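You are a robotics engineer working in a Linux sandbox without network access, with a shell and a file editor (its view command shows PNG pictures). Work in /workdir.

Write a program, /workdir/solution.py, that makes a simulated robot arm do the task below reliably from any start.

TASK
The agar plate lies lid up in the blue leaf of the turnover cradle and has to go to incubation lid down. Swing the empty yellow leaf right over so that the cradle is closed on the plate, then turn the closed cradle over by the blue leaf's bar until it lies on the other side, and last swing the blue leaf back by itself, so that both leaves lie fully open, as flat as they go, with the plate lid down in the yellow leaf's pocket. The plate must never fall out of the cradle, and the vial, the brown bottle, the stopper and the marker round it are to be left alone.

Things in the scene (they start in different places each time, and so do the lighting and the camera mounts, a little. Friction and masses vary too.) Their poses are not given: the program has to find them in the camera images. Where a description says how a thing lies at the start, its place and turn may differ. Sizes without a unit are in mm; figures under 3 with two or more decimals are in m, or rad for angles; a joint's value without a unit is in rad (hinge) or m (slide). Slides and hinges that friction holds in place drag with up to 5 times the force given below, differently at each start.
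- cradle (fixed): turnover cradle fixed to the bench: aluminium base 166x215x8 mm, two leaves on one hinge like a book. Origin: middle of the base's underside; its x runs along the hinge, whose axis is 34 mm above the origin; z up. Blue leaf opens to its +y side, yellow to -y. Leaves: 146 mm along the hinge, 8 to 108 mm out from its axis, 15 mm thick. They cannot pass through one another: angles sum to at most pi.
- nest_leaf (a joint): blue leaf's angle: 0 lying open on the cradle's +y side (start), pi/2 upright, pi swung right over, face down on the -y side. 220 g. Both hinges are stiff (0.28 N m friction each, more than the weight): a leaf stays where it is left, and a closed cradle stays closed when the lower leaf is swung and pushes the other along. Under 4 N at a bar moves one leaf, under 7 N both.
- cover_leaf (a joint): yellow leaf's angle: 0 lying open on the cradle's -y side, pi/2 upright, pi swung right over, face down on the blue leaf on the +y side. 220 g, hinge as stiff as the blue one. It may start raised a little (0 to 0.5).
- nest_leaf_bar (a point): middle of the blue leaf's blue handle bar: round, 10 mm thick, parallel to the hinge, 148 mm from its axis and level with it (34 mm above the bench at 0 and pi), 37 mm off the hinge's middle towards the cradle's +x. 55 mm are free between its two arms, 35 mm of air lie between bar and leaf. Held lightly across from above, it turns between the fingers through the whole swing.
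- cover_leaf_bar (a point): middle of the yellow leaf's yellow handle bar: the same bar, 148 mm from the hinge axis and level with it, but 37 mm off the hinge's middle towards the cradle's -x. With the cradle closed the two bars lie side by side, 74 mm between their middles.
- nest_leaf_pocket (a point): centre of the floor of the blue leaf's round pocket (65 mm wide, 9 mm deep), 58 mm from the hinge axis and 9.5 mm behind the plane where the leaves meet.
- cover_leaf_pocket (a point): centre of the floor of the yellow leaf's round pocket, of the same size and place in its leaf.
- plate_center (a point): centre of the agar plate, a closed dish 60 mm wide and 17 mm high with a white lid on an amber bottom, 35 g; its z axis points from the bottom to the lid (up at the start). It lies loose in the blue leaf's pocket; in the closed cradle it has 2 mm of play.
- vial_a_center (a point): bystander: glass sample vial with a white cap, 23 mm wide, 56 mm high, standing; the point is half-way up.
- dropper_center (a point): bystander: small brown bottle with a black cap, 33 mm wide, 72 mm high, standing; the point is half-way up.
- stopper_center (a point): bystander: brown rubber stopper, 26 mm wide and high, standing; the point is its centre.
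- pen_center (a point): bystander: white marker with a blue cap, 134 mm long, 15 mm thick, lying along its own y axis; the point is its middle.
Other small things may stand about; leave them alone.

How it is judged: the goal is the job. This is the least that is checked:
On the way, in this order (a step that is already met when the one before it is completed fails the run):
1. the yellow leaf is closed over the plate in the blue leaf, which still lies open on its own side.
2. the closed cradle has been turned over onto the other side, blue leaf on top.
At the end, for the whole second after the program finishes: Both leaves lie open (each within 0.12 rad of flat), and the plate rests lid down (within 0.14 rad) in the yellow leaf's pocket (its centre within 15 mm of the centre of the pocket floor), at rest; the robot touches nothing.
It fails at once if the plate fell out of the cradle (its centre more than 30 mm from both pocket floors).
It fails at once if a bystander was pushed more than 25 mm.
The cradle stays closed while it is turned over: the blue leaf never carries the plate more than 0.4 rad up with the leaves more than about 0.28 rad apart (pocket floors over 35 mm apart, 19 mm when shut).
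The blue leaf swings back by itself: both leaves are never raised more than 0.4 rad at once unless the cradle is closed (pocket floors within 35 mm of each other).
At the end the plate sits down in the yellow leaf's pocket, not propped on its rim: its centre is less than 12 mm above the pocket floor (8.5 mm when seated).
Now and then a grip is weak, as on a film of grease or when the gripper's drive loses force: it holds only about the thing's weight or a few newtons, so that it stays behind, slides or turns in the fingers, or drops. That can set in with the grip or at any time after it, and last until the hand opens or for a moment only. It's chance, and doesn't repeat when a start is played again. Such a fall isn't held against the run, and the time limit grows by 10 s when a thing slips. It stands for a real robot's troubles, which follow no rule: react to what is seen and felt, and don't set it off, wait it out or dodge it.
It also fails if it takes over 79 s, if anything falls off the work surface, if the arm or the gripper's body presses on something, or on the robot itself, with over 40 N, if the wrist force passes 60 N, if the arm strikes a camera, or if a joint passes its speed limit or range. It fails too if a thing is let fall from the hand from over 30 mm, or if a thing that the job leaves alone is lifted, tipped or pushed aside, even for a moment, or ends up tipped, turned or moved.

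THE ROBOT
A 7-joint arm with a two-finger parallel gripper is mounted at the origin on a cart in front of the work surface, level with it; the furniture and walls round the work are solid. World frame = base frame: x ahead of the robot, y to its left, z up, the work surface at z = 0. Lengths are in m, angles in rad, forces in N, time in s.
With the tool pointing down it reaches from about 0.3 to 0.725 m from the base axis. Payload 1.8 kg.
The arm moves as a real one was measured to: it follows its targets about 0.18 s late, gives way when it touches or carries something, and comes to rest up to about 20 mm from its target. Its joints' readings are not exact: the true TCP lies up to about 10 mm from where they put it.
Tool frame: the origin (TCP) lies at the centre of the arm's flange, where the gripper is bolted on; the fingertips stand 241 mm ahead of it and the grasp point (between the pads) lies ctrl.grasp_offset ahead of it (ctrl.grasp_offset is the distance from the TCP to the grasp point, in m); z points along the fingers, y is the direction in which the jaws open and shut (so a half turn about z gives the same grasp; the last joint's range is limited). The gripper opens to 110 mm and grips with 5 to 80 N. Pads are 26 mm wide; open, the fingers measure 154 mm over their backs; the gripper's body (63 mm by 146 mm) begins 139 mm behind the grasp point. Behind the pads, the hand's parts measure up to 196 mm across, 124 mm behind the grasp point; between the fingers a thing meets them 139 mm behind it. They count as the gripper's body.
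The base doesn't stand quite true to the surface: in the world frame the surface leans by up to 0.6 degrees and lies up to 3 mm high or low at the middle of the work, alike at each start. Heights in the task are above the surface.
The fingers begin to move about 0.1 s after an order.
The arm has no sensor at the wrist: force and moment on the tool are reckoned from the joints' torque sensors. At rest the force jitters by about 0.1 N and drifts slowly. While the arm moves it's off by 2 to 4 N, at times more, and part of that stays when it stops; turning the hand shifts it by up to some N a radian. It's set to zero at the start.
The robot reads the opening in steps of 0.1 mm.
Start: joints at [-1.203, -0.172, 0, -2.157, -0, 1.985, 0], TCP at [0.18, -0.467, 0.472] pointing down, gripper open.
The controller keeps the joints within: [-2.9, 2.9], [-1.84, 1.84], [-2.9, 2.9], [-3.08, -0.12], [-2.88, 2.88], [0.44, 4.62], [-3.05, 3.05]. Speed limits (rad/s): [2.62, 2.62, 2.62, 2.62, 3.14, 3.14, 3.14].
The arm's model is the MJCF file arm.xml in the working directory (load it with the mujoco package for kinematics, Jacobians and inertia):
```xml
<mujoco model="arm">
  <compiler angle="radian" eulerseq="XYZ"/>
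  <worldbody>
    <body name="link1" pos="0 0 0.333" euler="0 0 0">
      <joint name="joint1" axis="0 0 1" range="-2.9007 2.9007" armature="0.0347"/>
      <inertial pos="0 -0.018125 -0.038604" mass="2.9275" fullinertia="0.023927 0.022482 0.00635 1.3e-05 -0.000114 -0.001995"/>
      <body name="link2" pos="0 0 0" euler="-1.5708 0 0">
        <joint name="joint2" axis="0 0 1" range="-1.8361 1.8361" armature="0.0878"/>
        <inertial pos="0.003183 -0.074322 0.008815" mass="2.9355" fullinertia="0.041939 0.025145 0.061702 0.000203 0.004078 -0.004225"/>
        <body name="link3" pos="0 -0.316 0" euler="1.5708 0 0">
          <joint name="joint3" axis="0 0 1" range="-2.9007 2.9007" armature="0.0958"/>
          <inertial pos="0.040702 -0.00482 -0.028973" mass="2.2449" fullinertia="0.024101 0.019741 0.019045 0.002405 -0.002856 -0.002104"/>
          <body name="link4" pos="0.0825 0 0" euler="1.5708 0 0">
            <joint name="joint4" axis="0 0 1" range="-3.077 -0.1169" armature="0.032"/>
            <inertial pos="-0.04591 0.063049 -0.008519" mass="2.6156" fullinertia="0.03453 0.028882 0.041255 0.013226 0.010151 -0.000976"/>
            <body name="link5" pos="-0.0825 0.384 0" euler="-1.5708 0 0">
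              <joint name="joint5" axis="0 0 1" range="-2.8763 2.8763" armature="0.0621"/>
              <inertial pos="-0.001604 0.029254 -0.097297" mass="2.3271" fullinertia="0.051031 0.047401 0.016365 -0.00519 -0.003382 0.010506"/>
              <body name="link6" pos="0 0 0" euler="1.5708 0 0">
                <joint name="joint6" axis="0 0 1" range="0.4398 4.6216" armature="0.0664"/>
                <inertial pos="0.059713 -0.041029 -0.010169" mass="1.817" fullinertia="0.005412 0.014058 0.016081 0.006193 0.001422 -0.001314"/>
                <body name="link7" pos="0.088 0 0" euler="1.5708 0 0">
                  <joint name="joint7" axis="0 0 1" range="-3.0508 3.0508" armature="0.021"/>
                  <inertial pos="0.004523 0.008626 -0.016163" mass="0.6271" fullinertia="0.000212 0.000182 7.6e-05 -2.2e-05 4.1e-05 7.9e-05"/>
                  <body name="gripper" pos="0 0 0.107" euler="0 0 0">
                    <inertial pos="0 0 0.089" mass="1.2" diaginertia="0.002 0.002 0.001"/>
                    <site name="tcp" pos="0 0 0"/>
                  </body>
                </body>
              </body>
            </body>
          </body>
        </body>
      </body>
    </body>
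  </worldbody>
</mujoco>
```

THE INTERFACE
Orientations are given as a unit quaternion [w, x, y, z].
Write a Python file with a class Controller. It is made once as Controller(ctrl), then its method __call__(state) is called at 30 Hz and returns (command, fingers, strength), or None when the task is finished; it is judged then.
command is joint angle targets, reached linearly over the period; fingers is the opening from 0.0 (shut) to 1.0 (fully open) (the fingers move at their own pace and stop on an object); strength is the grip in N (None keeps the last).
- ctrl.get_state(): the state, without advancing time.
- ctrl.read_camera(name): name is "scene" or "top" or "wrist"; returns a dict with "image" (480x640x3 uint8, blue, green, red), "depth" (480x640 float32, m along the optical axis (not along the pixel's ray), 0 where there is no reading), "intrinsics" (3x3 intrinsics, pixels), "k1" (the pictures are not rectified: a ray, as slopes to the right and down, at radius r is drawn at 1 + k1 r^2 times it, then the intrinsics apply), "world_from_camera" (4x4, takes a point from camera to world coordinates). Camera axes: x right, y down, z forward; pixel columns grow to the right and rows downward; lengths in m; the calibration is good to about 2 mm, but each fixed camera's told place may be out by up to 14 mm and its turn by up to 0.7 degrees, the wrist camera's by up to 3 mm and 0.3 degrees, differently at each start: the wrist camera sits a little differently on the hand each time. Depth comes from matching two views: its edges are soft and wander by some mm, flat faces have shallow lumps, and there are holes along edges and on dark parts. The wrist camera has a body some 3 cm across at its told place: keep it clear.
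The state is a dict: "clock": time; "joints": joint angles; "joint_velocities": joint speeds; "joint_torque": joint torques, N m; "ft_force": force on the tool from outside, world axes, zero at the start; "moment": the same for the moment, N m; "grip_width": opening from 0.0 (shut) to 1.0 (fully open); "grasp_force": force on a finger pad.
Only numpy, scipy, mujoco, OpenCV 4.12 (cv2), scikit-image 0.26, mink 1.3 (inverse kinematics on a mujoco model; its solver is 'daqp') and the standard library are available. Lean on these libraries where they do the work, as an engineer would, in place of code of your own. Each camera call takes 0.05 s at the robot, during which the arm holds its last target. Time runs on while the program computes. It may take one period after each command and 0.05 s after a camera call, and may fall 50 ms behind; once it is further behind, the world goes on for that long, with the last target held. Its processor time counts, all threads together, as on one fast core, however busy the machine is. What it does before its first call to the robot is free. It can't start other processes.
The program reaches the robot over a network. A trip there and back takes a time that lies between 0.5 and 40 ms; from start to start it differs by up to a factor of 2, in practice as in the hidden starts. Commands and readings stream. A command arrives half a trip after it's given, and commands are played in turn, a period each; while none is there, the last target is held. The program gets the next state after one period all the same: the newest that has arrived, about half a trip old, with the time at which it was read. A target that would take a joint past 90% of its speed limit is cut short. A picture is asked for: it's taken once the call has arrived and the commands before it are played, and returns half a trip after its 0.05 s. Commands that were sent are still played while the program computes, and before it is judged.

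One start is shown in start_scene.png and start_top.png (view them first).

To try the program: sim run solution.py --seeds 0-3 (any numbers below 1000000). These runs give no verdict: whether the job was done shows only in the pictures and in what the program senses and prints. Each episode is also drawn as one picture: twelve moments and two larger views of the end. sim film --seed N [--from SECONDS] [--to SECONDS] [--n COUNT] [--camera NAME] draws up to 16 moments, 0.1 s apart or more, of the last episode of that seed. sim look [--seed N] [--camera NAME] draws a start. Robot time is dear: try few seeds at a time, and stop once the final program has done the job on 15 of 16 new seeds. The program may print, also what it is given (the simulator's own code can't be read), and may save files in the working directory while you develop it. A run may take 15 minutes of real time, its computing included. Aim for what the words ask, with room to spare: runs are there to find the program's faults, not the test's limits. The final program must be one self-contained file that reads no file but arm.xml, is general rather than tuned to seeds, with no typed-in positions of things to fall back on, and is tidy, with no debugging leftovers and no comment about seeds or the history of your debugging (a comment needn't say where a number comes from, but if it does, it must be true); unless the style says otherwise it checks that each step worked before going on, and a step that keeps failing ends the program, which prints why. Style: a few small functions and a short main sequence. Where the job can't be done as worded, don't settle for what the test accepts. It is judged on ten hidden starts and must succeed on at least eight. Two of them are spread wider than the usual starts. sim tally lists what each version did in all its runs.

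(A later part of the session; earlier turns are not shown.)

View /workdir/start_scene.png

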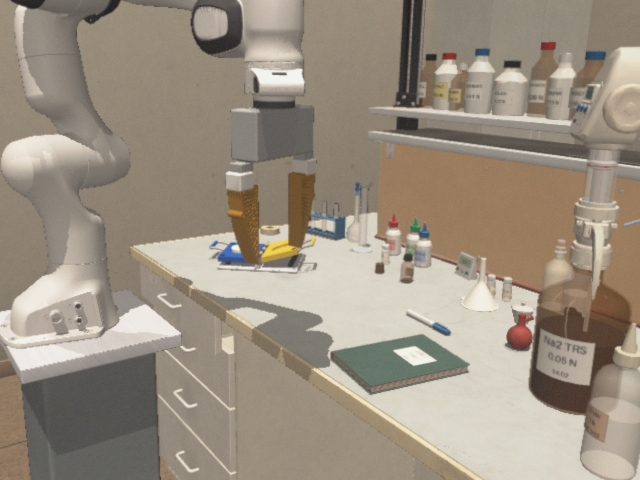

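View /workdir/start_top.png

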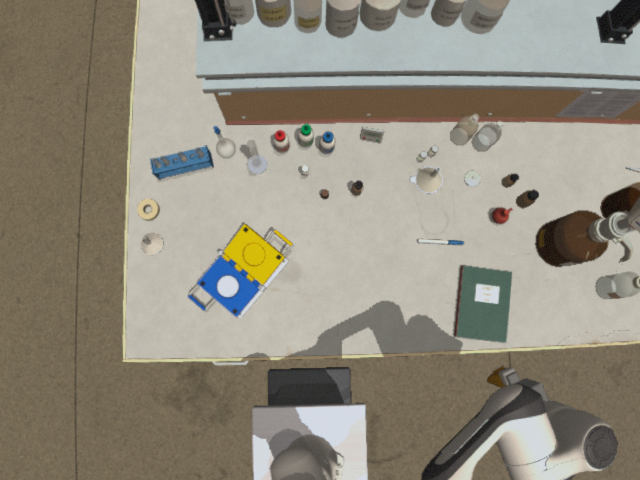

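```bash
cd /workdir; cat solution.py dev/tail.py > dev/run.py; sim run dev/run.py --seeds 0
```

```text
seed 0: ran (55.43 s, 0.06 s of it while the program computed)
  peaks (forces smoothed over 0.04 s; joint_speed as a share of its limit): {'wrist_N': 28.05, 'joint_speed': 0.32}
  printed:
      t=20.2 sweeps [-0.002, -0.003]
      t=36.9 sweeps [3.145, 3.144]
      t=54.0 sweeps [-0.005, 3.145]
    Done: the plate lies lid down in the open cradle.
    dev/log_1799217692292.pkl [ 0.542 -0.136  0.04 ] yaw -24
seed 0 drawn, picture: /workdir/pics/film_2_0.png
1 run
```

View /workdir/pics/film_2_0.png

```bash
cd /workdir; cat > dev/an.py <<'E'
import sys,pickle,glob,cv2,numpy as np
from scipy.spatial.transform import Rotation as Ro
np.set_printoptions(precision=1,suppress=True,linewidth=170,floatmode='fixed',sign=' ')
f=sys.argv[1] if len(sys.argv)>1 and sys.argv[1]!='-' else sorted(glob.glob('dev/log_*'))[-1]
t0,t1,k=(float(a) for a in sys.argv[2:5]) if len(sys.argv)>2 else (0,99,8)
D=pickle.load(open(f,'rb'));L=D['log'];A=D['axes'];o=D['origin']
print(D['sw'])
for i in range(6,len(L),int(k)):
    l=L[i];s=l['st']
    if not t0<=s['clock']<=t1: continue
    p=(l['pos']-o)@A*1e3;e=(l['pos']-L[i-6]['tgt'])@A*1e3
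    print('%5.2f %-6s'%(s['clock'],l['phase']),'p',p,'r %.1f a %.3f'%(np.hypot(*p[1:]),np.pi/2-np.arctan2(p[1],p[2])),'e',e,'F',s['ft_force']@A,'w %.1f g %.1f'%(s['grip_width']*110,s['grasp_force']),'tilt',np.degrees(l['att'][:,2]@A)[:2])
im=[cv2.resize(p[3]['image'],(480,360)) for p in D['pics'][2:]]
while len(im)%4: im.append(im[0]*0)
cv2.imwrite('pics/m.png',np.vstack([np.hstack(im[i:i+4]) for i in range(0,len(im),4)]))
E
python dev/an.py
```

View /workdir/pics/m.png

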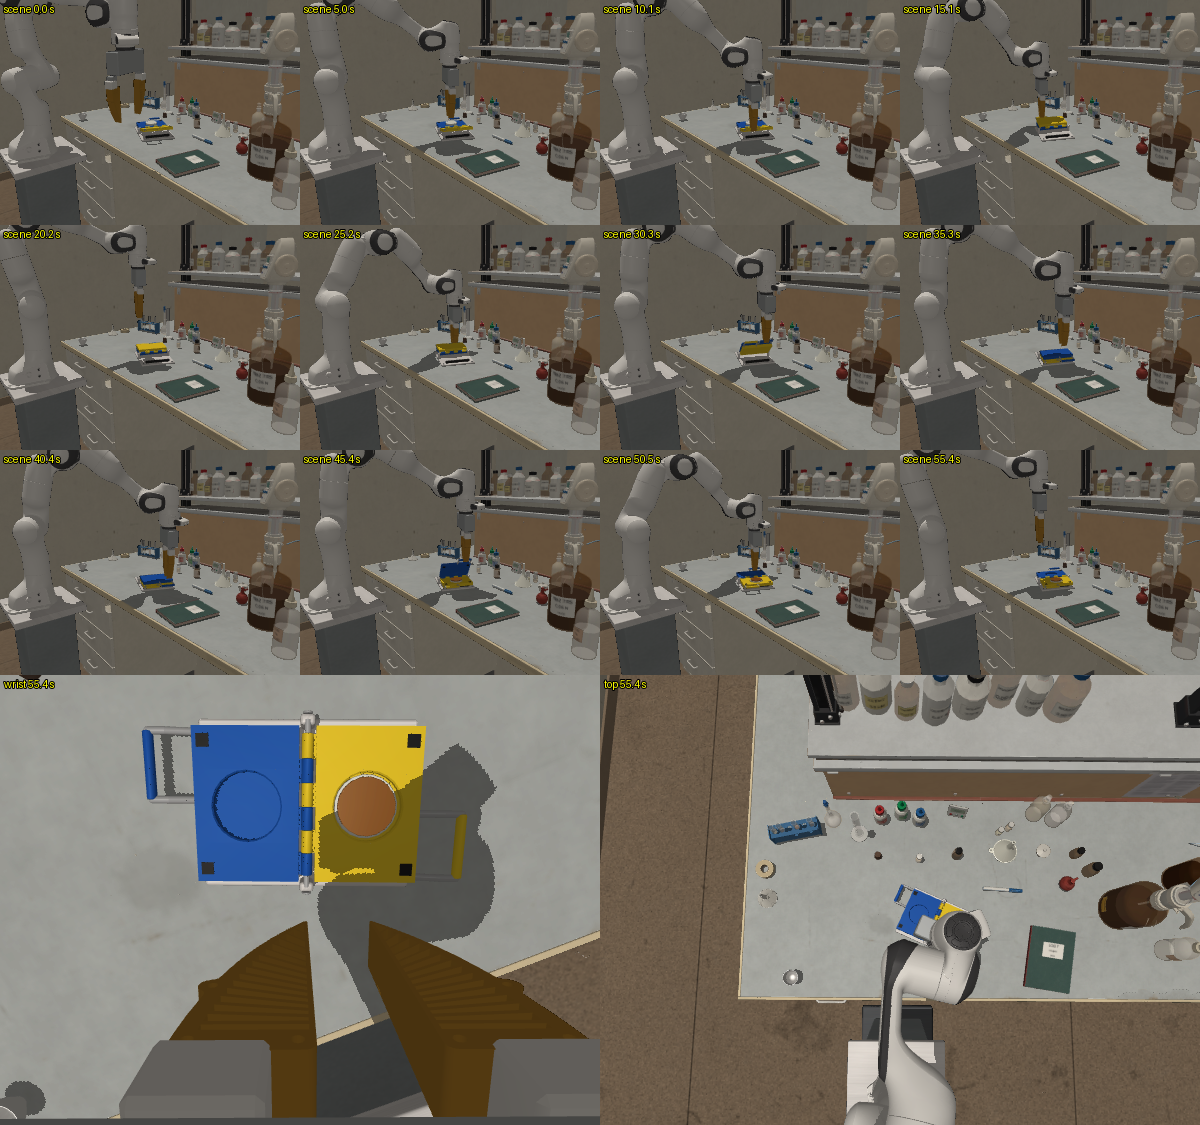

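```text
[('yellow', np.float64(2.8731555473327095), 0.0, 9.7667, array([-2.8,  0.1, -0.6])), ('blue', np.float64(-0.0024363120241990277), 3.141592653589793, 25.65, array([-4.8,  0.4,  0.2])), ('blue', np.float64(3.144995781423618), 0.0, 42.8917, array([-3.3,  0.4, -0.8]))]
 0.31 look   p [-192.8 -452.5  201.9] r 495.5 a 2.722 e [-0.3  0.1 -0.4] F [-0.0 -0.7  0.1] w 87.2 g 0.0 tilt [-1.0  1.1]
 0.57 look   p [-187.8 -442.3  198.5] r 484.8 a 2.720 e [ 0.4 -5.3 -4.1] F [-0.8 -1.3 -1.1] w 34.4 g 0.0 tilt [-1.4  1.4]
 0.84 look   p [-172.9 -404.6  197.9] r 450.4 a 2.687 e [ 4.5 -6.2 -5.0] F [-0.8 -0.8  0.0] w 34.0 g 0.0 tilt [-1.6  1.5]
 1.11 look   p [-159.3 -342.9  203.9] r 398.9 a 2.605 e [ 2.2 -1.9  0.4] F [-1.2 -0.7 -1.0] w 34.0 g 0.0 tilt [-1.1  1.0]
 1.38 look   p [-146.3 -270.2  205.9] r 339.7 a 2.490 e [-4.2  1.3  1.7] F [-2.4 -1.0 -0.9] w 34.0 g 0.0 tilt [-0.8  0.7]
 1.64 look   p [-129.4 -196.6  205.1] r 284.2 a 2.335 e [-7.8  1.1  0.2] F [-0.3 -0.5 -0.4] w 34.0 g 0.0 tilt [-0.9  0.8]
 1.91 look   p [-115.1 -127.0  205.8] r 241.8 a 2.124 e [-12.8   1.3   0.2] F [-2.5 -0.9 -1.2] w 34.0 g 0.0 tilt [-0.5  0.8]
 2.17 look   p [-94.6 -70.0 206.3] r 217.9 a 1.898 e [-8.3  0.9  0.1] F [-3.5 -0.8 -1.5] w 34.0 g 0.0 tilt [-0.4  0.8]
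 2.44 look   p [-73.2 -30.1 203.5] r 205.7 a 1.718 e [ 2.4  2.2 -3.2] F [-3.4 -1.4 -1.0] w 34.0 g 0.0 tilt [-0.8  0.8]
 2.71 look   p [-63.0 -13.1 202.3] r 202.7 a 1.636 e [ 8.2  3.6 -4.5] F [-2.5 -1.5 -1.2] w 34.0 g 0.0 tilt [-0.9  0.9]
 2.98 look   p [-61.4 -15.3 203.6] r 204.1 a 1.646 e [ 9.7  1.3 -3.2] F [-2.6 -1.6 -1.0] w 34.0 g 0.0 tilt [-0.8  1.0]
 3.24 look   p [-64.4 -16.7 206.8] r 207.5 a 1.651 e [ 6.8 -0.2  0.0] F [-1.9 -1.7 -1.0] w 34.0 g 0.0 tilt [-1.0  1.0]
 3.51 look   p [-68.0 -17.1 211.1] r 211.8 a 1.652 e [ 3.2 -0.6  4.3] F [-2.9 -1.7 -0.4] w 34.0 g 0.0 tilt [-0.9  1.0]
 3.77 take   p [-73.3 -17.5 208.5] r 209.2 a 1.654 e [-2.2 -0.9  1.7] F [-3.0 -2.0 -0.9] w 34.0 g 0.0 tilt [-1.2  0.9]
 4.10 take   p [-76.1 -17.9 205.6] r 206.4 a 1.657 e [-5.4  0.3  0.3] F [-3.4 -1.8 -0.3] w 34.0 g 0.0 tilt [-1.6  0.9]
 4.37 take   p [-71.8 -30.2 195.2] r 197.5 a 1.724 e [-6.5  7.6  7.3] F [-4.0 -1.2 -1.2] w 34.0 g 0.0 tilt [-0.8  1.0]
 4.63 take   p [-59.8 -70.9 163.5] r 178.2 a 1.980 e [-4.1  1.9  6.5] F [-4.2 -1.7  0.1] w 34.0 g 0.0 tilt [-0.3  1.0]
 4.90 take   p [ -47.5 -114.4  120.9] r 166.4 a 2.328 e [-2.2 -4.0 -2.7] F [-3.3 -2.0 -1.0] w 34.0 g 0.0 tilt [-0.9  0.9]
 5.17 take   p [ -41.8 -140.0   91.2] r 167.1 a 2.564 e [-3.8 -3.0 -8.9] F [-3.4 -3.2 -0.5] w 34.0 g 0.0 tilt [-1.3  1.0]
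 5.43 take   p [ -37.6 -144.8   88.7] r 169.8 a 2.592 e [-1.5 -1.2 -5.6] F [-3.6 -2.9 -0.3] w 34.0 g 0.0 tilt [-1.0  0.9]
 5.70 take   p [ -30.9 -142.7   94.1] r 170.9 a 2.559 e [ 5.3  0.9 -0.2] F [-3.3 -2.6 -0.9] w 34.0 g 0.0 tilt [-0.3  0.9]
 5.97 take   p [ -30.5 -143.0   94.5] r 171.4 a 2.558 e [ 5.7  0.6  0.2] F [-3.1 -2.6 -0.7] w 34.0 g 0.0 tilt [-0.2  0.9]
 6.23 take   p [ -32.9 -143.9   93.8] r 171.8 a 2.564 e [ 3.2 -0.3 -0.4] F [-2.7 -2.2 -1.0] w 34.0 g 0.0 tilt [-0.6  0.9]
 6.50 take   p [ -35.0 -144.0   93.3] r 171.6 a 2.567 e [ 1.2 -0.4 -0.9] F [-2.6 -1.8 -0.7] w 34.0 g 0.0 tilt [-1.0  0.9]
 6.77 take   p [ -35.1 -144.0   93.3] r 171.5 a 2.567 e [ 1.1 -0.4  1.4] F [-2.7 -1.8 -0.7] w 34.0 g 0.0 tilt [-1.0  0.9]
 7.03 take   p [ -39.5 -143.5   89.6] r 169.2 a 2.583 e [-3.2 -0.1  7.5] F [-2.8 -2.1 -0.7] w 34.0 g 0.0 tilt [-1.5  1.0]
 7.30 take   p [ -41.6 -143.1   73.9] r 161.1 a 2.665 e [-5.0  0.0  6.2] F [-2.8 -1.8 -0.5] w 34.0 g 0.0 tilt [-1.3  1.0]
 7.57 take   p [ -38.8 -143.0   51.3] r 151.9 a 2.797 e [-2.1 -0.1 -1.7] F [-2.4 -1.1 -0.6] w 34.0 g 0.0 tilt [-1.0  0.9]
 7.83 take   p [ -36.8 -143.0   38.4] r 148.1 a 2.879 e [ 0.2 -0.2 -4.0] F [-2.4 -0.5 -0.9] w 34.0 g 0.0 tilt [-1.0  0.9]
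 8.10 take   p [ -36.2 -143.0   37.1] r 147.7 a 2.888 e [ 0.8 -0.3 -2.2] F [-2.2 -0.3 -0.6] w 34.0 g 0.0 tilt [-0.9  0.9]
 8.37 take   p [ -36.1 -143.0   37.1] r 147.7 a 2.888 e [ 0.9 -0.3 -2.2] F [-2.3 -0.6 -0.4] w 34.0 g 0.0 tilt [-0.9  0.9]
 8.63 take   p [ -36.1 -143.0   37.1] r 147.7 a 2.888 e [ 0.9 -0.3 -2.2] F [-2.3 -0.6 -0.4] w 34.0 g 0.0 tilt [-0.9  0.9]
 8.90 take   p [ -36.1 -143.0   37.2] r 147.8 a 2.887 e [ 0.9 -0.3 -2.0] F [-2.4 -0.6 -0.5] w 34.0 g 0.0 tilt [-0.9  0.9]
 9.17 take   p [ -35.3 -143.1   38.8] r 148.3 a 2.877 e [ 1.7 -0.4 -0.5] F [-2.7 -1.0 -0.6] w 34.0 g 0.0 tilt [-0.8  0.9]
 9.43 take   p [ -34.7 -139.5   39.8] r 145.1 a 2.864 e [ 2.3  3.2  0.6] F [-2.6  0.4 -3.2] w 7.0 g 25.0 tilt [-0.6  1.2]
 9.70 take   p [ -34.8 -139.5   39.8] r 145.0 a 2.864 e [ 2.2  3.2  0.5] F [-2.0 -1.1 -1.9] w 7.0 g 25.0 tilt [-0.6  1.2]
10.03 swing  p [ -34.8 -139.5   39.8] r 145.1 a 2.864 e [ 2.2  3.0  0.5] F [-1.8 -0.4 -1.6] w 7.0 g 25.0 tilt [-0.6  1.2]
10.29 swing  p [ -34.8 -139.5   39.8] r 145.1 a 2.864 e [ 2.2  2.0 -2.0] F [-1.2 -0.2 -3.3] w 7.0 g 25.0 tilt [-0.6  1.2]
10.56 swing  p [ -34.8 -139.5   40.0] r 145.1 a 2.862 e [ 2.2 -0.5 -8.3] F [ 0.0 -0.9 -8.9] w 7.0 g 25.0 tilt [-0.6  1.2]
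10.82 swing  p [ -34.9 -137.3   47.3] r 145.2 a 2.810 e [  2.1  -3.1 -11.1] F [ 2.0 -2.0 -9.4] w 7.0 g 25.0 tilt [-0.4  1.1]
11.09 swing  p [ -34.9 -128.3   69.8] r 146.1 a 2.643 e [ 2.1 -1.0 -1.9] F [  3.6  -2.3 -10.9] w 7.0 g 25.0 tilt [ 0.0  0.9]
11.36 swing  p [ -34.8 -116.7   89.8] r 147.2 a 2.486 e [ 2.2 -0.3  3.0] F [  3.9  -2.6 -12.0] w 7.0 g 25.0 tilt [-0.1  0.8]
11.62 swing  p [ -34.6 -106.1  103.3] r 148.0 a 2.370 e [ 2.4 -4.3  0.7] F [  5.0  -3.5 -10.9] w 7.0 g 25.0 tilt [-0.5  0.6]
11.89 swing  p [-34.3 -90.7 118.4] r 149.2 a 2.225 e [ 2.7 -7.6  0.4] F [  7.2  -5.3 -10.2] w 7.0 g 25.0 tilt [-0.6  0.4]
12.16 swing  p [-34.2 -68.2 134.3] r 150.6 a 2.041 e [ 2.8 -8.0  3.2] F [ 7.7 -6.7 -9.0] w 7.0 g 25.0 tilt [-0.4  0.3]
12.43 swing  p [-34.0 -42.0 146.2] r 152.1 a 1.850 e [ 3.0 -8.2  5.6] F [ 7.1 -8.7 -6.2] w 7.0 g 25.0 tilt [-0.2  0.3]
12.69 swing  p [-34.2 -12.3 153.2] r 153.7 a 1.651 e [ 2.8 -7.5  7.9] F [11.3 -8.8 -6.6] w 7.0 g 25.0 tilt [ 0.1  0.4]
12.96 swing  p [-34.4  18.2 153.8] r 154.9 a 1.453 e [ 2.6 -6.6 11.4] F [ 12.3 -10.4  -1.7] w 7.0 g 25.0 tilt [ 0.3  0.5]
13.22 swing  p [-34.6  49.0 147.4] r 155.4 a 1.250 e [ 2.4 -4.8 11.9] F [12.7 -9.6  2.4] w 7.0 g 25.0 tilt [-0.2  0.4]
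13.49 swing  p [-35.0  79.7 132.9] r 155.0 a 1.030 e [ 2.0 -0.4 10.1] F [10.1 -7.4  5.1] w 7.0 g 25.0 tilt [-0.5  0.3]
13.76 swing  p [-35.6 107.0 111.1] r 154.3 a 0.804 e [ 1.4  4.2  4.9] F [12.7 -4.8  5.9] w 7.0 g 25.0 tilt [-0.6  1.0]
14.03 swing  p [-36.0 125.6  88.5] r 153.6 a 0.614 e [ 1.0  5.2  1.9] F [11.3 -3.0  6.9] w 7.0 g 25.0 tilt [-0.7  1.5]
14.29 swing  p [-36.3 137.5  67.8] r 153.3 a 0.458 e [ 0.7  4.3  1.4] F [11.6 -2.2  7.1] w 7.0 g 25.0 tilt [-0.8  1.5]
14.56 swing  p [-36.6 145.3  48.2] r 153.1 a 0.321 e [ 0.4  4.2  1.2] F [11.8 -1.9  6.9] w 7.0 g 25.0 tilt [-0.9  1.4]
14.82 swing  p [-36.8 149.9  30.5] r 152.9 a 0.201 e [ 0.2  4.5  0.6] F [12.2 -0.3  6.4] w 7.0 g 25.0 tilt [-1.0  1.3]
15.09 swing  p [-36.9 152.0  16.4] r 152.9 a 0.107 e [ 0.1  4.2 -0.0] F [ 11.4   0.3   6.8] w 7.0 g 25.0 tilt [-1.2  1.3]
15.36 swing  p [-37.0 152.7   6.5] r 152.8 a 0.043 e [-0.0  4.2 -0.2] F [ 11.1   0.3   6.4] w 7.0 g 25.0 tilt [-1.3  1.2]
15.62 swing  p [-37.0 152.8   2.6] r 152.8 a 0.017 e [ 0.0  4.1  1.4] F [ 8.7 -0.7 11.6] w 7.0 g 25.0 tilt [-1.3  1.2]
15.89 swing  p [-37.0 152.7   2.5] r 152.8 a 0.016 e [-0.0  4.6  2.9] F [ 7.9 -0.1 13.8] w 7.0 g 25.0 tilt [-1.3  1.2]
16.16 swing  p [-37.1 152.7   2.3] r 152.7 a 0.015 e [-0.1  4.4  5.8] F [  6.6   0.9  17.7] w 7.0 g 25.0 tilt [-0.9  1.3]
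16.48 letgo  p [-36.9 152.8   2.4] r 152.8 a 0.016 e [ 0.1  4.4  8.4] F [  4.6   0.4  15.7] w 7.0 g 25.0 tilt [-0.6  1.4]
16.75 letgo  p [-35.9 153.3   3.1] r 153.3 a 0.020 e [ 1.1  4.8  9.1] F [-1.8 -2.7  4.8] w 7.0 g 25.0 tilt [-0.4  1.4]
17.02 letgo  p [-36.4 153.1   2.0] r 153.2 a 0.013 e [-0.5 -0.2 -1.1] F [-3.3 -2.9 -0.5] w 32.1 g 0.0 tilt [-0.5  1.4]
17.28 letgo  p [-36.9 152.9   1.0] r 152.9 a 0.007 e [-1.0 -0.4 -2.1] F [-3.2 -2.6 -0.3] w 34.0 g 0.0 tilt [-0.6  1.3]
17.55 letgo  p [-36.0 153.5   2.8] r 153.5 a 0.018 e [-0.3  0.3 -9.6] F [-3.4 -3.1 -1.9] w 34.0 g 0.0 tilt [-0.5  1.4]
17.82 letgo  p [-34.2 154.7  28.0] r 157.2 a 0.179 e [ 1.2  1.9 -9.2] F [-4.3 -1.4 -1.3] w 34.0 g 0.0 tilt [-0.5  1.4]
18.08 look   p [-35.0 153.9  63.0] r 166.3 a 0.388 e [ 0.0  1.5  6.7] F [-2.5 -0.9  1.0] w 34.0 g 0.0 tilt [-0.6  1.4]
18.35 look   p [-36.7 150.7  69.2] r 165.8 a 0.430 e [-0.5  3.8  6.2] F [-2.6 -1.5 -1.1] w 34.0 g 0.0 tilt [-0.9  1.2]
18.62 look   p [-36.7 127.3  81.2] r 151.0 a 0.568 e [ 5.8 10.2 -8.0] F [-3.2 -0.6 -2.0] w 34.0 g 0.0 tilt [-1.4  0.7]
18.88 look   p [-45.5  72.3 125.9] r 145.1 a 1.050 e [ 7.0  1.2 -3.9] F [-1.2 -2.0 -1.0] w 34.0 g 0.0 tilt [-1.4  0.7]
19.15 look   p [-66.2  18.5 176.0] r 177.0 a 1.466 e [-3.7 -5.4  4.9] F [-2.9 -2.0 -0.3] w 34.0 g 0.0 tilt [-0.8  1.0]
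19.42 look   p [-79.1 -11.6 203.7] r 204.0 a 1.628 e [-9.6 -3.0  3.9] F [-3.9 -2.3 -0.7] w 34.0 g 0.0 tilt [-0.4  1.1]
19.68 look   p [-79.7 -18.6 206.5] r 207.4 a 1.661 e [-8.5 -2.1 -0.3] F [-2.9 -0.9 -0.3] w 34.0 g 0.0 tilt [-0.4  1.0]
19.95 look   p [-78.5 -16.2 204.9] r 205.5 a 1.650 e [-7.3  0.3 -1.9] F [-3.5 -1.3 -0.2] w 34.0 g 0.0 tilt [-0.6  0.9]
20.22 look   p [-71.8 -16.2 205.2] r 205.8 a 1.650 e [-0.6  0.3 -1.6] F [-3.5 -1.0 -0.2] w 34.0 g 0.0 tilt [-0.8  0.9]
20.55 take   p [-68.3 -16.5 206.0] r 206.7 a 1.651 e [ 2.5 -0.5 -0.3] F [-2.8 -1.5 -0.4] w 34.0 g 0.0 tilt [-1.0  0.8]
20.82 take   p [-67.5 -10.6 198.6] r 198.9 a 1.624 e [-5.6 -8.1  4.8] F [-3.8 -2.7  0.9] w 34.0 g 0.0 tilt [-1.6  0.7]
21.08 take   p [-49.1  20.4 172.0] r 173.2 a 1.453 e [-6.1 -5.4  4.6] F [-3.5 -2.8  0.6] w 34.0 g 0.0 tilt [-1.1  0.8]
21.35 take   p [-22.6  65.0 130.6] r 145.9 a 1.109 e [-4.3  2.1 -2.3] F [-3.7 -1.8  0.8] w 34.0 g 0.0 tilt [-0.9  0.9]
21.62 take   p [   4.1  103.7   91.6] r 138.4 a 0.724 e [-2.7  3.2 -6.4] F [-3.1 -1.8 -1.3] w 34.0 g 0.0 tilt [-1.2  0.9]
21.88 take   p [  26.7  132.2   65.0] r 147.4 a 0.457 e [ 0.0  1.9 -5.2] F [-2.9 -1.5  0.2] w 34.0 g 0.0 tilt [-1.2  0.9]
22.15 take   p [  40.1  147.7   52.7] r 156.9 a 0.342 e [ 3.1  1.9 -3.2] F [-3.3 -1.4 -0.6] w 34.0 g 0.0 tilt [-1.0  0.8]
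22.42 take   p [  43.8  149.3   52.8] r 158.4 a 0.340 e [ 5.9  2.2 -1.9] F [-3.8 -1.3 -0.3] w 34.0 g 0.0 tilt [-0.8  0.9]
22.68 take   p [  44.1  148.7   52.8] r 157.8 a 0.341 e [ 6.2  1.6 -1.8] F [-3.6 -1.3 -0.6] w 34.0 g 0.0 tilt [-0.8  0.8]
22.95 take   p [  44.5  148.8   54.1] r 158.4 a 0.348 e [ 6.6  1.7 -0.6] F [-3.5 -1.1 -0.5] w 34.0 g 0.0 tilt [-0.7  0.9]
23.22 take   p [  41.2  147.5   55.4] r 157.5 a 0.359 e [ 3.4  0.3  0.7] F [-3.5 -1.4 -0.4] w 34.0 g 0.0 tilt [-0.8  0.8]
23.48 take   p [  36.5  145.6   55.3] r 155.7 a 0.363 e [-1.3 -1.6  0.7] F [-3.4 -1.1 -0.3] w 34.0 g 0.0 tilt [-1.0  0.7]
23.75 take   p [  35.6  145.4   53.8] r 155.0 a 0.354 e [-2.2 -1.8  1.6] F [-3.3 -1.8 -0.2] w 34.0 g 0.0 tilt [-1.0  0.8]
24.02 take   p [  34.6  145.1   48.3] r 153.0 a 0.321 e [-3.1 -2.2  5.8] F [-3.3 -1.8 -0.7] w 34.0 g 0.0 tilt [-0.7  0.9]
24.28 take   p [  34.8  146.1   32.8] r 149.7 a 0.221 e [-2.7 -1.5  4.7] F [-2.1 -1.8 -0.2] w 34.0 g 0.0 tilt [-0.7  0.9]
24.55 take   p [  35.3  147.3   10.8] r 147.7 a 0.073 e [-2.0 -0.5 -2.5] F [-3.8 -1.4 -0.1] w 34.0 g 0.0 tilt [-0.9  0.8]
24.82 take   p [ 35.5 147.8  -1.2] r 147.8 a -0.008 e [-1.6 -0.2 -4.0] F [-4.7 -0.9  0.9] w 34.0 g 0.6 tilt [-1.0  0.8]
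25.08 take   p [ 35.8 148.5  -1.6] r 148.5 a -0.011 e [-1.2  0.5 -1.2] F [-4.6 -1.8  0.1] w 34.0 g 0.0 tilt [-0.9  0.9]
25.35 take   p [ 36.1 152.6  -1.3] r 152.6 a -0.008 e [-0.9  4.6 -0.9] F [-5.5 -0.5  1.3] w 7.0 g 25.0 tilt [-0.7  1.2]
25.62 take   p [ 36.1 152.5  -1.3] r 152.5 a -0.008 e [-0.9  4.5 -0.9] F [-5.6 -0.1  0.8] w 7.0 g 25.0 tilt [-0.7  1.2]
25.94 swing  p [ 36.1 152.5  -1.3] r 152.5 a -0.008 e [-0.9  3.7 -1.0] F [-6.1  0.7  0.5] w 7.0 g 25.0 tilt [-0.7  1.2]
26.21 swing  p [ 36.2 152.4  -1.1] r 152.4 a -0.007 e [-0.8  3.3 -4.0] F [-5.8  1.8 -2.7] w 7.0 g 25.0 tilt [-0.7  1.2]
26.48 swing  p [ 36.3 152.4  -0.8] r 152.4 a -0.005 e [ -0.7   3.1 -10.8] F [ -3.4   3.7 -12.0] w 7.0 g 25.0 tilt [-0.8  1.2]
26.74 swing  p [  36.5  152.2    2.2] r 152.2 a 0.015 e [ -0.5   3.9 -19.0] F [ -3.6   4.6 -16.4] w 7.0 g 25.0 tilt [-1.1  1.0]
27.01 swing  p [  36.9  149.9   22.3] r 151.6 a 0.148 e [ -0.1   5.2 -13.4] F [ -3.9   5.7 -16.4] w 7.0 g 25.0 tilt [-1.6  0.8]
27.27 swing  p [  37.2  140.0   57.0] r 151.1 a 0.387 e [ 0.2  1.4  4.0] F [ -3.8   4.8 -16.0] w 7.0 g 25.0 tilt [-1.4  0.9]
27.54 swing  p [  37.3  128.8   78.5] r 150.8 a 0.547 e [ 0.3  0.7  6.8] F [ -4.1   6.0 -14.1] w 7.0 g 25.0 tilt [-1.1  1.0]
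27.81 swing  p [  37.4  119.5   91.7] r 150.7 a 0.655 e [ 0.4  5.1  0.5] F [ -4.5   6.5 -14.0] w 7.0 g 25.0 tilt [-0.7  1.2]
28.07 swing  p [  37.5  102.3  110.5] r 150.6 a 0.824 e [ 0.5  6.5  0.9] F [ -4.1   8.6 -12.6] w 7.0 g 25.0 tilt [-0.6  1.2]
28.34 swing  p [  37.4   76.8  129.7] r 150.7 a 1.036 e [ 0.4  3.9  4.3] F [ -2.7  10.2 -10.6] w 7.0 g 25.0 tilt [-0.5  1.2]
28.61 swing  p [  37.3   50.2  142.4] r 151.0 a 1.232 e [ 0.3  4.0  5.5] F [-2.2 11.9 -8.8] w 7.0 g 25.0 tilt [-0.5  1.2]
28.88 swing  p [  37.0   22.9  149.4] r 151.2 a 1.418 e [ 0.0  5.9  6.3] F [-3.7 13.2 -5.5] w 7.0 g 25.0 tilt [-0.5  1.4]
29.14 swing  p [ 36.6  -8.3 151.2] r 151.5 a 1.626 e [-0.4  4.7  7.7] F [-1.5 12.4 -3.6] w 7.0 g 25.0 tilt [-0.6  1.4]
29.41 swing  p [ 36.0 -40.3 146.2] r 151.7 a 1.840 e [-1.0  1.9  8.6] F [-0.1 12.9 -2.3] w 7.0 g 25.0 tilt [-1.0  1.3]
29.68 swing  p [ 35.4 -67.9 135.4] r 151.5 a 2.036 e [-1.6  0.8  9.3] F [-0.0 12.7  1.2] w 7.0 g 25.0 tilt [-0.9  1.3]
29.94 swing  p [ 34.7 -90.6 120.8] r 151.0 a 2.214 e [-2.3  1.2 10.2] F [-0.4 12.0  4.6] w 7.0 g 25.0 tilt [-0.3  1.3]
30.21 swing  p [  34.3 -111.1  101.4] r 150.4 a 2.402 e [-2.7 -0.8  9.0] F [-0.4 10.5  7.3] w 7.0 g 25.0 tilt [-0.5  1.2]
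30.48 swing  p [  34.0 -127.8   76.7] r 149.1 a 2.601 e [-3.0 -3.3  3.4] F [ 0.1  9.6  8.1] w 7.0 g 25.0 tilt [-1.0  0.8]
30.74 swing  p [  33.8 -137.4   54.3] r 147.7 a 2.765 e [-3.2 -3.6  0.1] F [-2.3  8.8 10.2] w 7.0 g 25.0 tilt [-1.3  0.6]
31.01 swing  p [  33.6 -141.9   37.5] r 146.8 a 2.883 e [-3.4 -2.5  0.6] F [-2.4  7.4 11.1] w 7.0 g 25.0 tilt [-1.3  0.6]
31.27 swing  p [  33.5 -144.3   23.6] r 146.2 a 2.980 e [-3.5 -1.7  1.2] F [-2.7  7.5 10.9] w 7.0 g 25.0 tilt [-1.2  0.6]
31.54 swing  p [  33.5 -145.3   11.6] r 145.8 a 3.062 e [-3.5 -2.0  0.5] F [-4.2  7.4 11.8] w 7.0 g 25.0 tilt [-1.2  0.6]
31.81 swing  p [  33.5 -145.5    3.4] r 145.5 a 3.119 e [-3.5 -1.8 -0.4] F [-5.2  6.9 12.6] w 7.0 g 25.0 tilt [-1.3  0.6]
32.08 swing  p [  33.5 -145.4    0.6] r 145.4 a 3.138 e [-3.5 -1.8  0.3] F [-6.6  7.4 16.3] w 7.0 g 25.0 tilt [-1.3  0.6]
32.34 swing  p [  33.6 -145.4    0.6] r 145.4 a 3.137 e [-3.4 -2.0  2.1] F [-7.4  7.4 16.1] w 7.0 g 25.0 tilt [-1.3  0.6]
32.61 swing  p [  33.6 -145.4    0.5] r 145.4 a 3.138 e [-3.4 -2.3  5.0] F [-9.3  7.1 20.0] w 7.0 g 25.0 tilt [-1.3  0.6]
32.93 letgo  p [  33.8 -145.3   -0.2] r 145.3 a 3.143 e [-3.2 -2.4  7.5] F [-11.5   6.1  24.2] w 7.0 g 25.0 tilt [-1.1  0.6]
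33.20 letgo  p [  34.0 -145.1   -0.1] r 145.1 a 3.142 e [-3.0 -2.3  9.0] F [-11.6   3.5  21.1] w 7.0 g 25.0 tilt [-1.1  0.6]
33.47 letgo  p [  33.9 -144.7    0.3] r 144.7 a 3.140 e [-3.1 -2.0  9.4] F [-5.9 -1.4  7.3] w 7.0 g 25.0 tilt [-1.1  0.6]
33.73 letgo  p [  33.0 -144.6   -1.4] r 144.6 a 3.151 e [-0.9  0.1 -1.6] F [-2.8 -1.8  0.3] w 33.5 g 0.0 tilt [-1.3  0.6]
34.00 letgo  p [  32.8 -144.6   -1.7] r 144.6 a 3.154 e [-1.1  0.2 -2.1] F [-2.7 -1.8  0.4] w 34.0 g 0.0 tilt [-1.3  0.6]
34.27 letgo  p [  35.1 -144.9    3.4] r 144.9 a 3.118 e [  1.0   0.1 -11.5] F [-2.7 -1.7 -1.1] w 34.0 g 0.0 tilt [-0.9  0.6]
34.53 letgo  p [  36.4 -145.6   34.8] r 149.7 a 2.907 e [ 1.9 -0.1 -5.7] F [-3.1 -2.0  0.1] w 34.0 g 0.0 tilt [-0.6  0.6]
34.80 look   p [  34.4 -146.0   64.2] r 159.5 a 2.727 e [-0.3 -0.3  9.2] F [-3.0 -1.7  1.0] w 34.0 g 0.0 tilt [-0.5  0.6]
35.07 look   p [  30.9 -143.0   66.7] r 157.8 a 2.705 e [ 2.9 -5.6  1.9] F [-2.5 -2.4 -1.2] w 34.0 g 0.0 tilt [-1.0  0.7]
35.33 look   p [  16.8 -115.5   87.1] r 144.6 a 2.495 e [10.8 -4.8 -9.2] F [-2.5 -2.9 -1.3] w 34.0 g 0.0 tilt [-1.5  1.0]
35.60 look   p [-19.2 -70.4 138.1] r 155.0 a 2.042 e [ 4.8  3.6 -1.2] F [-3.2 -2.1 -0.7] w 34.0 g 0.0 tilt [-1.3  1.0]
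35.87 look   p [-59.9 -37.3 184.7] r 188.4 a 1.770 e [-7.8  2.5  5.2] F [-4.7 -2.1  0.5] w 34.0 g 0.0 tilt [-0.6  1.0]
36.13 look   p [-78.8 -20.4 206.0] r 207.0 a 1.669 e [-9.9 -1.1  2.4] F [-3.3 -1.5  1.3] w 34.0 g 0.0 tilt [-0.4  1.0]
36.40 look   p [-80.0 -17.4 206.3] r 207.1 a 1.655 e [-8.9 -0.9 -0.5] F [-2.5 -1.5  0.4] w 34.0 g 0.0 tilt [-0.4  1.0]
36.67 look   p [-77.4 -17.6 204.3] r 205.1 a 1.657 e [-6.2 -1.1 -2.5] F [-3.8 -1.5  0.2] w 34.0 g 0.0 tilt [-0.7  1.0]
36.93 take   p [-70.6 -16.4 205.1] r 205.7 a 1.650 e [ 0.6  0.1 -1.7] F [-3.1 -1.0  0.2] w 34.0 g 0.0 tilt [-0.8  1.0]
37.26 take   p [-68.4 -16.1 205.9] r 206.5 a 1.649 e [ 1.8  1.6  0.4] F [-3.0 -1.5  0.5] w 34.0 g 0.0 tilt [-1.0  1.0]
37.52 take   p [-65.8 -25.3 195.6] r 197.2 a 1.699 e [-7.1  6.4  6.3] F [-3.2 -1.1  1.1] w 34.0 g 0.0 tilt [-1.7  1.0]
37.79 take   p [-41.6 -55.2 162.9] r 172.0 a 1.898 e [-4.8  3.1  4.2] F [-3.4 -1.6  0.4] w 34.0 g 0.0 tilt [-1.1  1.1]
38.06 take   p [-13.6 -94.7 117.3] r 150.8 a 2.250 e [-3.8 -3.8 -3.8] F [-4.0 -1.8 -0.8] w 34.0 g 0.0 tilt [-1.0  1.0]
38.33 take   p [  13.2 -125.4   80.7] r 149.1 a 2.570 e [-2.1 -3.8 -5.1] F [-1.6 -1.1 -0.5] w 34.0 g 0.0 tilt [-1.1  0.9]
38.59 take   p [  33.9 -143.8   57.9] r 155.1 a 2.759 e [ 1.2 -1.3 -3.8] F [-2.9 -1.9 -1.0] w 34.0 g 0.0 tilt [-1.1  1.0]
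38.86 take   p [  42.2 -149.3   51.2] r 157.9 a 2.811 e [ 4.3 -0.5 -3.3] F [-2.9 -1.6 -1.1] w 34.0 g 0.0 tilt [-1.1  1.0]
39.12 take   p [  43.5 -147.6   52.1] r 156.5 a 2.802 e [ 5.7  1.3 -2.3] F [-3.6 -0.8 -0.7] w 34.0 g 0.0 tilt [-0.9  1.1]
39.39 take   p [  43.8 -147.6   52.8] r 156.8 a 2.798 e [ 5.9  1.2 -1.7] F [-3.6 -0.6 -0.8] w 34.0 g 0.0 tilt [-0.9  1.1]
39.66 take   p [  44.1 -148.2   55.3] r 158.2 a 2.784 e [ 6.2  0.6  0.8] F [-3.5 -0.5 -0.5] w 34.0 g 0.0 tilt [-0.7  1.0]
39.92 take   p [  39.2 -148.2   55.4] r 158.2 a 2.784 e [ 1.4  0.7  0.9] F [-3.2 -0.4 -0.2] w 34.0 g 0.0 tilt [-0.9  1.1]
40.19 take   p [  35.6 -147.9   54.7] r 157.7 a 2.787 e [-2.3  1.0  0.2] F [-3.1 -0.6 -0.6] w 34.0 g 0.0 tilt [-1.1  1.1]
40.46 take   p [  35.2 -148.0   52.9] r 157.2 a 2.798 e [-2.6  0.8  2.6] F [-3.4 -0.5 -0.2] w 34.0 g 0.0 tilt [-1.0  1.0]
40.73 take   p [  34.0 -148.3   46.0] r 155.3 a 2.841 e [-3.6  0.3  6.9] F [-4.0 -0.6  0.7] w 34.0 g 0.0 tilt [-0.6  0.9]
40.99 take   p [  34.9 -148.6   27.4] r 151.1 a 2.959 e [-2.5 -0.2  3.3] F [-4.2 -1.4  0.6] w 34.0 g 0.0 tilt [-0.7  0.9]
41.26 take   p [  35.4 -148.5    6.3] r 148.6 a 3.099 e [-1.8 -0.3 -3.8] F [-2.8 -1.3 -0.5] w 34.0 g 0.0 tilt [-1.0  1.0]
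41.52 take   p [  35.8 -148.4   -2.5] r 148.4 a 3.158 e [-1.3 -0.3 -3.6] F [-3.1 -0.9 -0.8] w 34.0 g 0.0 tilt [-1.0  1.0]
41.79 take   p [  36.4 -148.4   -2.5] r 148.4 a 3.158 e [-0.6 -0.4 -2.0] F [-3.3 -0.8 -0.6] w 34.0 g 0.0 tilt [-0.9  1.0]
42.06 take   p [  36.5 -148.4   -2.5] r 148.4 a 3.158 e [-0.5 -0.4 -2.0] F [-3.3 -0.9 -0.6] w 34.0 g 0.0 tilt [-0.9  1.0]
42.33 take   p [  37.3 -148.2   -2.0] r 148.2 a 3.155 e [ 0.3 -0.2 -1.5] F [-3.2 -1.3 -0.8] w 34.0 g 0.0 tilt [-0.8  1.0]
42.59 take   p [  38.2 -144.8   -1.4] r 144.8 a 3.151 e [ 1.2  3.2 -0.9] F [-5.1 -0.5  0.3] w 7.0 g 25.0 tilt [-0.8  0.9]
42.86 take   p [  38.2 -144.9   -1.4] r 144.9 a 3.151 e [ 1.2  3.1 -0.9] F [-5.1  1.0  0.5] w 7.0 g 25.0 tilt [-0.8  0.9]
43.18 swing  p [  38.2 -144.9   -1.4] r 144.9 a 3.151 e [ 1.2  2.1 -1.0] F [-5.1  1.7  0.4] w 7.0 g 25.0 tilt [-0.8  0.9]
43.45 swing  p [  38.2 -145.0   -1.3] r 145.0 a 3.150 e [ 1.2  1.7 -3.9] F [-4.2  2.4 -2.6] w 7.0 g 25.0 tilt [-0.8  0.9]
43.72 swing  p [  38.1 -145.0   -0.8] r 145.0 a 3.147 e [  1.1   0.9 -10.4] F [-2.3  2.5 -8.2] w 7.0 g 25.0 tilt [-0.8  0.9]
43.98 swing  p [  38.2 -144.9   10.7] r 145.2 a 3.068 e [ 1.2 -0.5 -9.6] F [-0.6  2.7 -9.7] w 7.0 g 25.0 tilt [-0.8  0.9]
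44.25 swing  p [  38.3 -141.8   33.5] r 145.7 a 2.909 e [ 1.3 -0.5 -0.8] F [ -0.0   2.2 -10.8] w 7.0 g 25.0 tilt [-0.7  0.9]
44.52 swing  p [  38.4 -136.5   52.5] r 146.2 a 2.774 e [ 1.4 -1.2  1.5] F [  0.3   2.0 -12.1] w 7.0 g 25.0 tilt [-0.5  0.9]
44.78 swing  p [  38.6 -129.7   68.9] r 146.9 a 2.653 e [ 1.6 -3.4 -0.8] F [  0.6   0.2 -12.0] w 7.0 g 25.0 tilt [-0.6  0.8]
45.05 swing  p [  38.8 -118.5   88.3] r 147.8 a 2.501 e [ 1.8 -5.1 -0.8] F [  2.5  -2.0 -12.0] w 7.0 g 25.0 tilt [-0.6  0.8]
45.32 swing  p [  39.0 -101.6  109.0] r 149.0 a 2.321 e [ 2.0 -5.8  1.3] F [  2.3  -3.0 -11.4] w 7.0 g 25.0 tilt [-0.5  0.8]
45.58 swing  p [ 39.3 -80.7 126.8] r 150.3 a 2.137 e [ 2.3 -6.9  2.9] F [  3.3  -5.8 -10.2] w 7.0 g 25.0 tilt [-0.4  0.7]
45.85 swing  p [ 39.5 -56.8 140.6] r 151.6 a 1.955 e [ 2.5 -9.1  4.4] F [ 3.3 -6.9 -7.6] w 7.0 g 25.0 tilt [-0.3  0.3]
46.12 swing  p [ 39.6 -28.0 150.5] r 153.1 a 1.755 e [ 2.6 -9.0  6.8] F [ 4.6 -9.0 -5.2] w 7.0 g 25.0 tilt [-0.2  0.2]
46.38 swing  p [  39.4    3.8  154.4] r 154.5 a 1.546 e [ 2.4 -7.2  9.5] F [  6.8 -10.2  -3.8] w 7.0 g 25.0 tilt [ 0.2  0.3]
46.65 swing  p [  39.3   34.5  151.3] r 155.2 a 1.346 e [ 2.3 -5.9 12.2] F [ 7.4 -9.9  0.5] w 7.0 g 25.0 tilt [ 0.1  0.4]
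46.92 swing  p [  39.1   64.7  141.0] r 155.1 a 1.140 e [ 2.1 -3.4 11.5] F [ 8.6 -7.9  4.0] w 7.0 g 25.0 tilt [-0.4  0.3]
47.18 swing  p [  38.9   94.2  122.2] r 154.3 a 0.914 e [ 1.9  1.7  7.3] F [ 7.8 -6.0  5.6] w 7.0 g 25.0 tilt [-0.6  0.6]
47.45 swing  p [  38.6  117.3   98.9] r 153.4 a 0.700 e [ 1.6  5.2  2.1] F [ 8.6 -5.2  6.0] w 7.0 g 25.0 tilt [-0.7  1.3]
47.72 swing  p [  38.3  131.4   78.3] r 152.9 a 0.537 e [ 1.3  5.0  1.5] F [ 8.7 -4.7  6.7] w 7.0 g 25.0 tilt [-0.8  1.5]
47.98 swing  p [  38.1  140.6   59.4] r 152.6 a 0.400 e [ 1.1  4.4  2.2] F [ 9.7 -2.5  6.5] w 7.0 g 25.0 tilt [-0.8  1.4]
48.25 swing  p [  37.9  146.9   40.9] r 152.5 a 0.272 e [ 0.9  4.1  1.3] F [ 8.9 -2.9  6.8] w 7.0 g 25.0 tilt [-0.9  1.4]
48.52 swing  p [  37.7  150.3   24.7] r 152.4 a 0.163 e [ 0.7  4.7  0.4] F [ 9.0 -1.5  7.3] w 7.0 g 25.0 tilt [-1.0  1.3]
48.78 swing  p [  37.6  151.8   12.8] r 152.3 a 0.084 e [ 0.6  4.4  0.2] F [ 8.9  0.1  6.6] w 7.0 g 25.0 tilt [-1.1  1.3]
49.05 swing  p [  37.5  152.2    4.7] r 152.3 a 0.031 e [ 0.5  3.8  0.1] F [ 8.3  0.7  7.0] w 7.0 g 25.0 tilt [-1.1  1.3]
49.32 swing  p [  37.5  152.3    2.0] r 152.3 a 0.013 e [ 0.5  3.6  1.5] F [ 6.3 -0.4 11.4] w 7.0 g 25.0 tilt [-1.0  1.3]
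49.58 swing  p [  37.4  152.3    1.9] r 152.3 a 0.013 e [ 0.4  4.0  3.1] F [ 6.2 -0.4 13.7] w 7.0 g 25.0 tilt [-1.0  1.3]
49.85 letgo  p [  37.4  152.1    1.7] r 152.2 a 0.011 e [ 0.4  4.1  6.0] F [  5.4   0.5  16.9] w 7.0 g 25.0 tilt [-0.9  1.3]
50.18 letgo  p [  37.7  152.2    1.9] r 152.2 a 0.012 e [ 0.7  4.2  8.2] F [  3.1   0.1  14.3] w 7.0 g 25.0 tilt [-0.7  1.4]
50.45 letgo  p [  38.5  152.5    2.5] r 152.6 a 0.016 e [ 1.5  4.5  8.8] F [-1.7 -2.2  5.2] w 7.0 g 25.0 tilt [-0.6  1.5]
50.72 letgo  p [  37.6  152.4    0.7] r 152.4 a 0.005 e [-0.8 -0.1 -1.7] F [-2.9 -1.4  0.7] w 33.1 g 0.0 tilt [-0.7  1.4]
50.98 letgo  p [ 37.2 152.2  -0.2] r 152.2 a -0.001 e [-1.2 -0.3 -2.6] F [-3.1 -1.4  0.6] w 34.0 g 0.0 tilt [-0.8  1.4]
51.25 letgo  p [  39.1  153.0    3.9] r 153.1 a 0.025 e [  0.4   0.7 -10.5] F [-3.5 -1.0 -0.9] w 34.0 g 0.0 tilt [-0.5  1.5]
51.52 letgo  p [  40.6  154.1   33.5] r 157.7 a 0.214 e [ 1.6  2.2 -6.2] F [-2.8 -0.3 -0.7] w 34.0 g 0.0 tilt [-0.5  1.5]
51.78 look   p [  38.7  153.4   65.0] r 166.6 a 0.401 e [-0.6  1.7  8.4] F [-2.1 -2.0  0.1] w 34.0 g 0.0 tilt [-0.7  1.5]
52.05 look   p [  36.9  150.0   67.9] r 164.7 a 0.425 e [ 2.1  5.3  4.3] F [-2.4 -1.9 -1.8] w 34.0 g 0.0 tilt [-1.0  1.2]
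52.32 look   p [  27.0  125.3   79.6] r 148.4 a 0.566 e [11.1  9.2 -9.4] F [-2.1 -1.3 -2.6] w 34.0 g 0.0 tilt [-1.2  0.6]
52.58 look   p [ -4.1  74.1 123.3] r 143.9 a 1.030 e [ 8.0  0.8 -3.7] F [-1.9 -1.7 -0.9] w 34.0 g 0.0 tilt [-1.3  0.6]
52.85 look   p [-47.2  23.3 169.6] r 171.2 a 1.434 e [-5.9 -5.6  3.1] F [-2.8 -1.8  0.3] w 34.0 g 0.0 tilt [-1.0  0.8]
53.12 look   p [-75.8  -7.7 196.0] r 196.1 a 1.610 e [-12.6  -3.5   0.1] F [-4.3 -2.1  0.8] w 34.0 g 0.0 tilt [-0.6  0.9]
53.38 look   p [-80.0 -18.7 204.7] r 205.5 a 1.662 e [-8.9 -2.2 -2.1] F [-3.3 -1.2 -0.8] w 34.0 g 0.0 tilt [-0.4  0.9]
53.65 look   p [-79.5 -17.7 205.0] r 205.7 a 1.657 e [-8.3 -1.1 -1.8] F [-3.2 -1.2 -0.4] w 34.0 g 0.0 tilt [-0.4  0.8]
53.92 look   p [-73.8 -17.0 206.7] r 207.4 a 1.653 e [-2.6 -0.4 -0.1] F [-3.4 -2.4 -0.2] w 34.0 g 0.0 tilt [-0.6  0.8]
```

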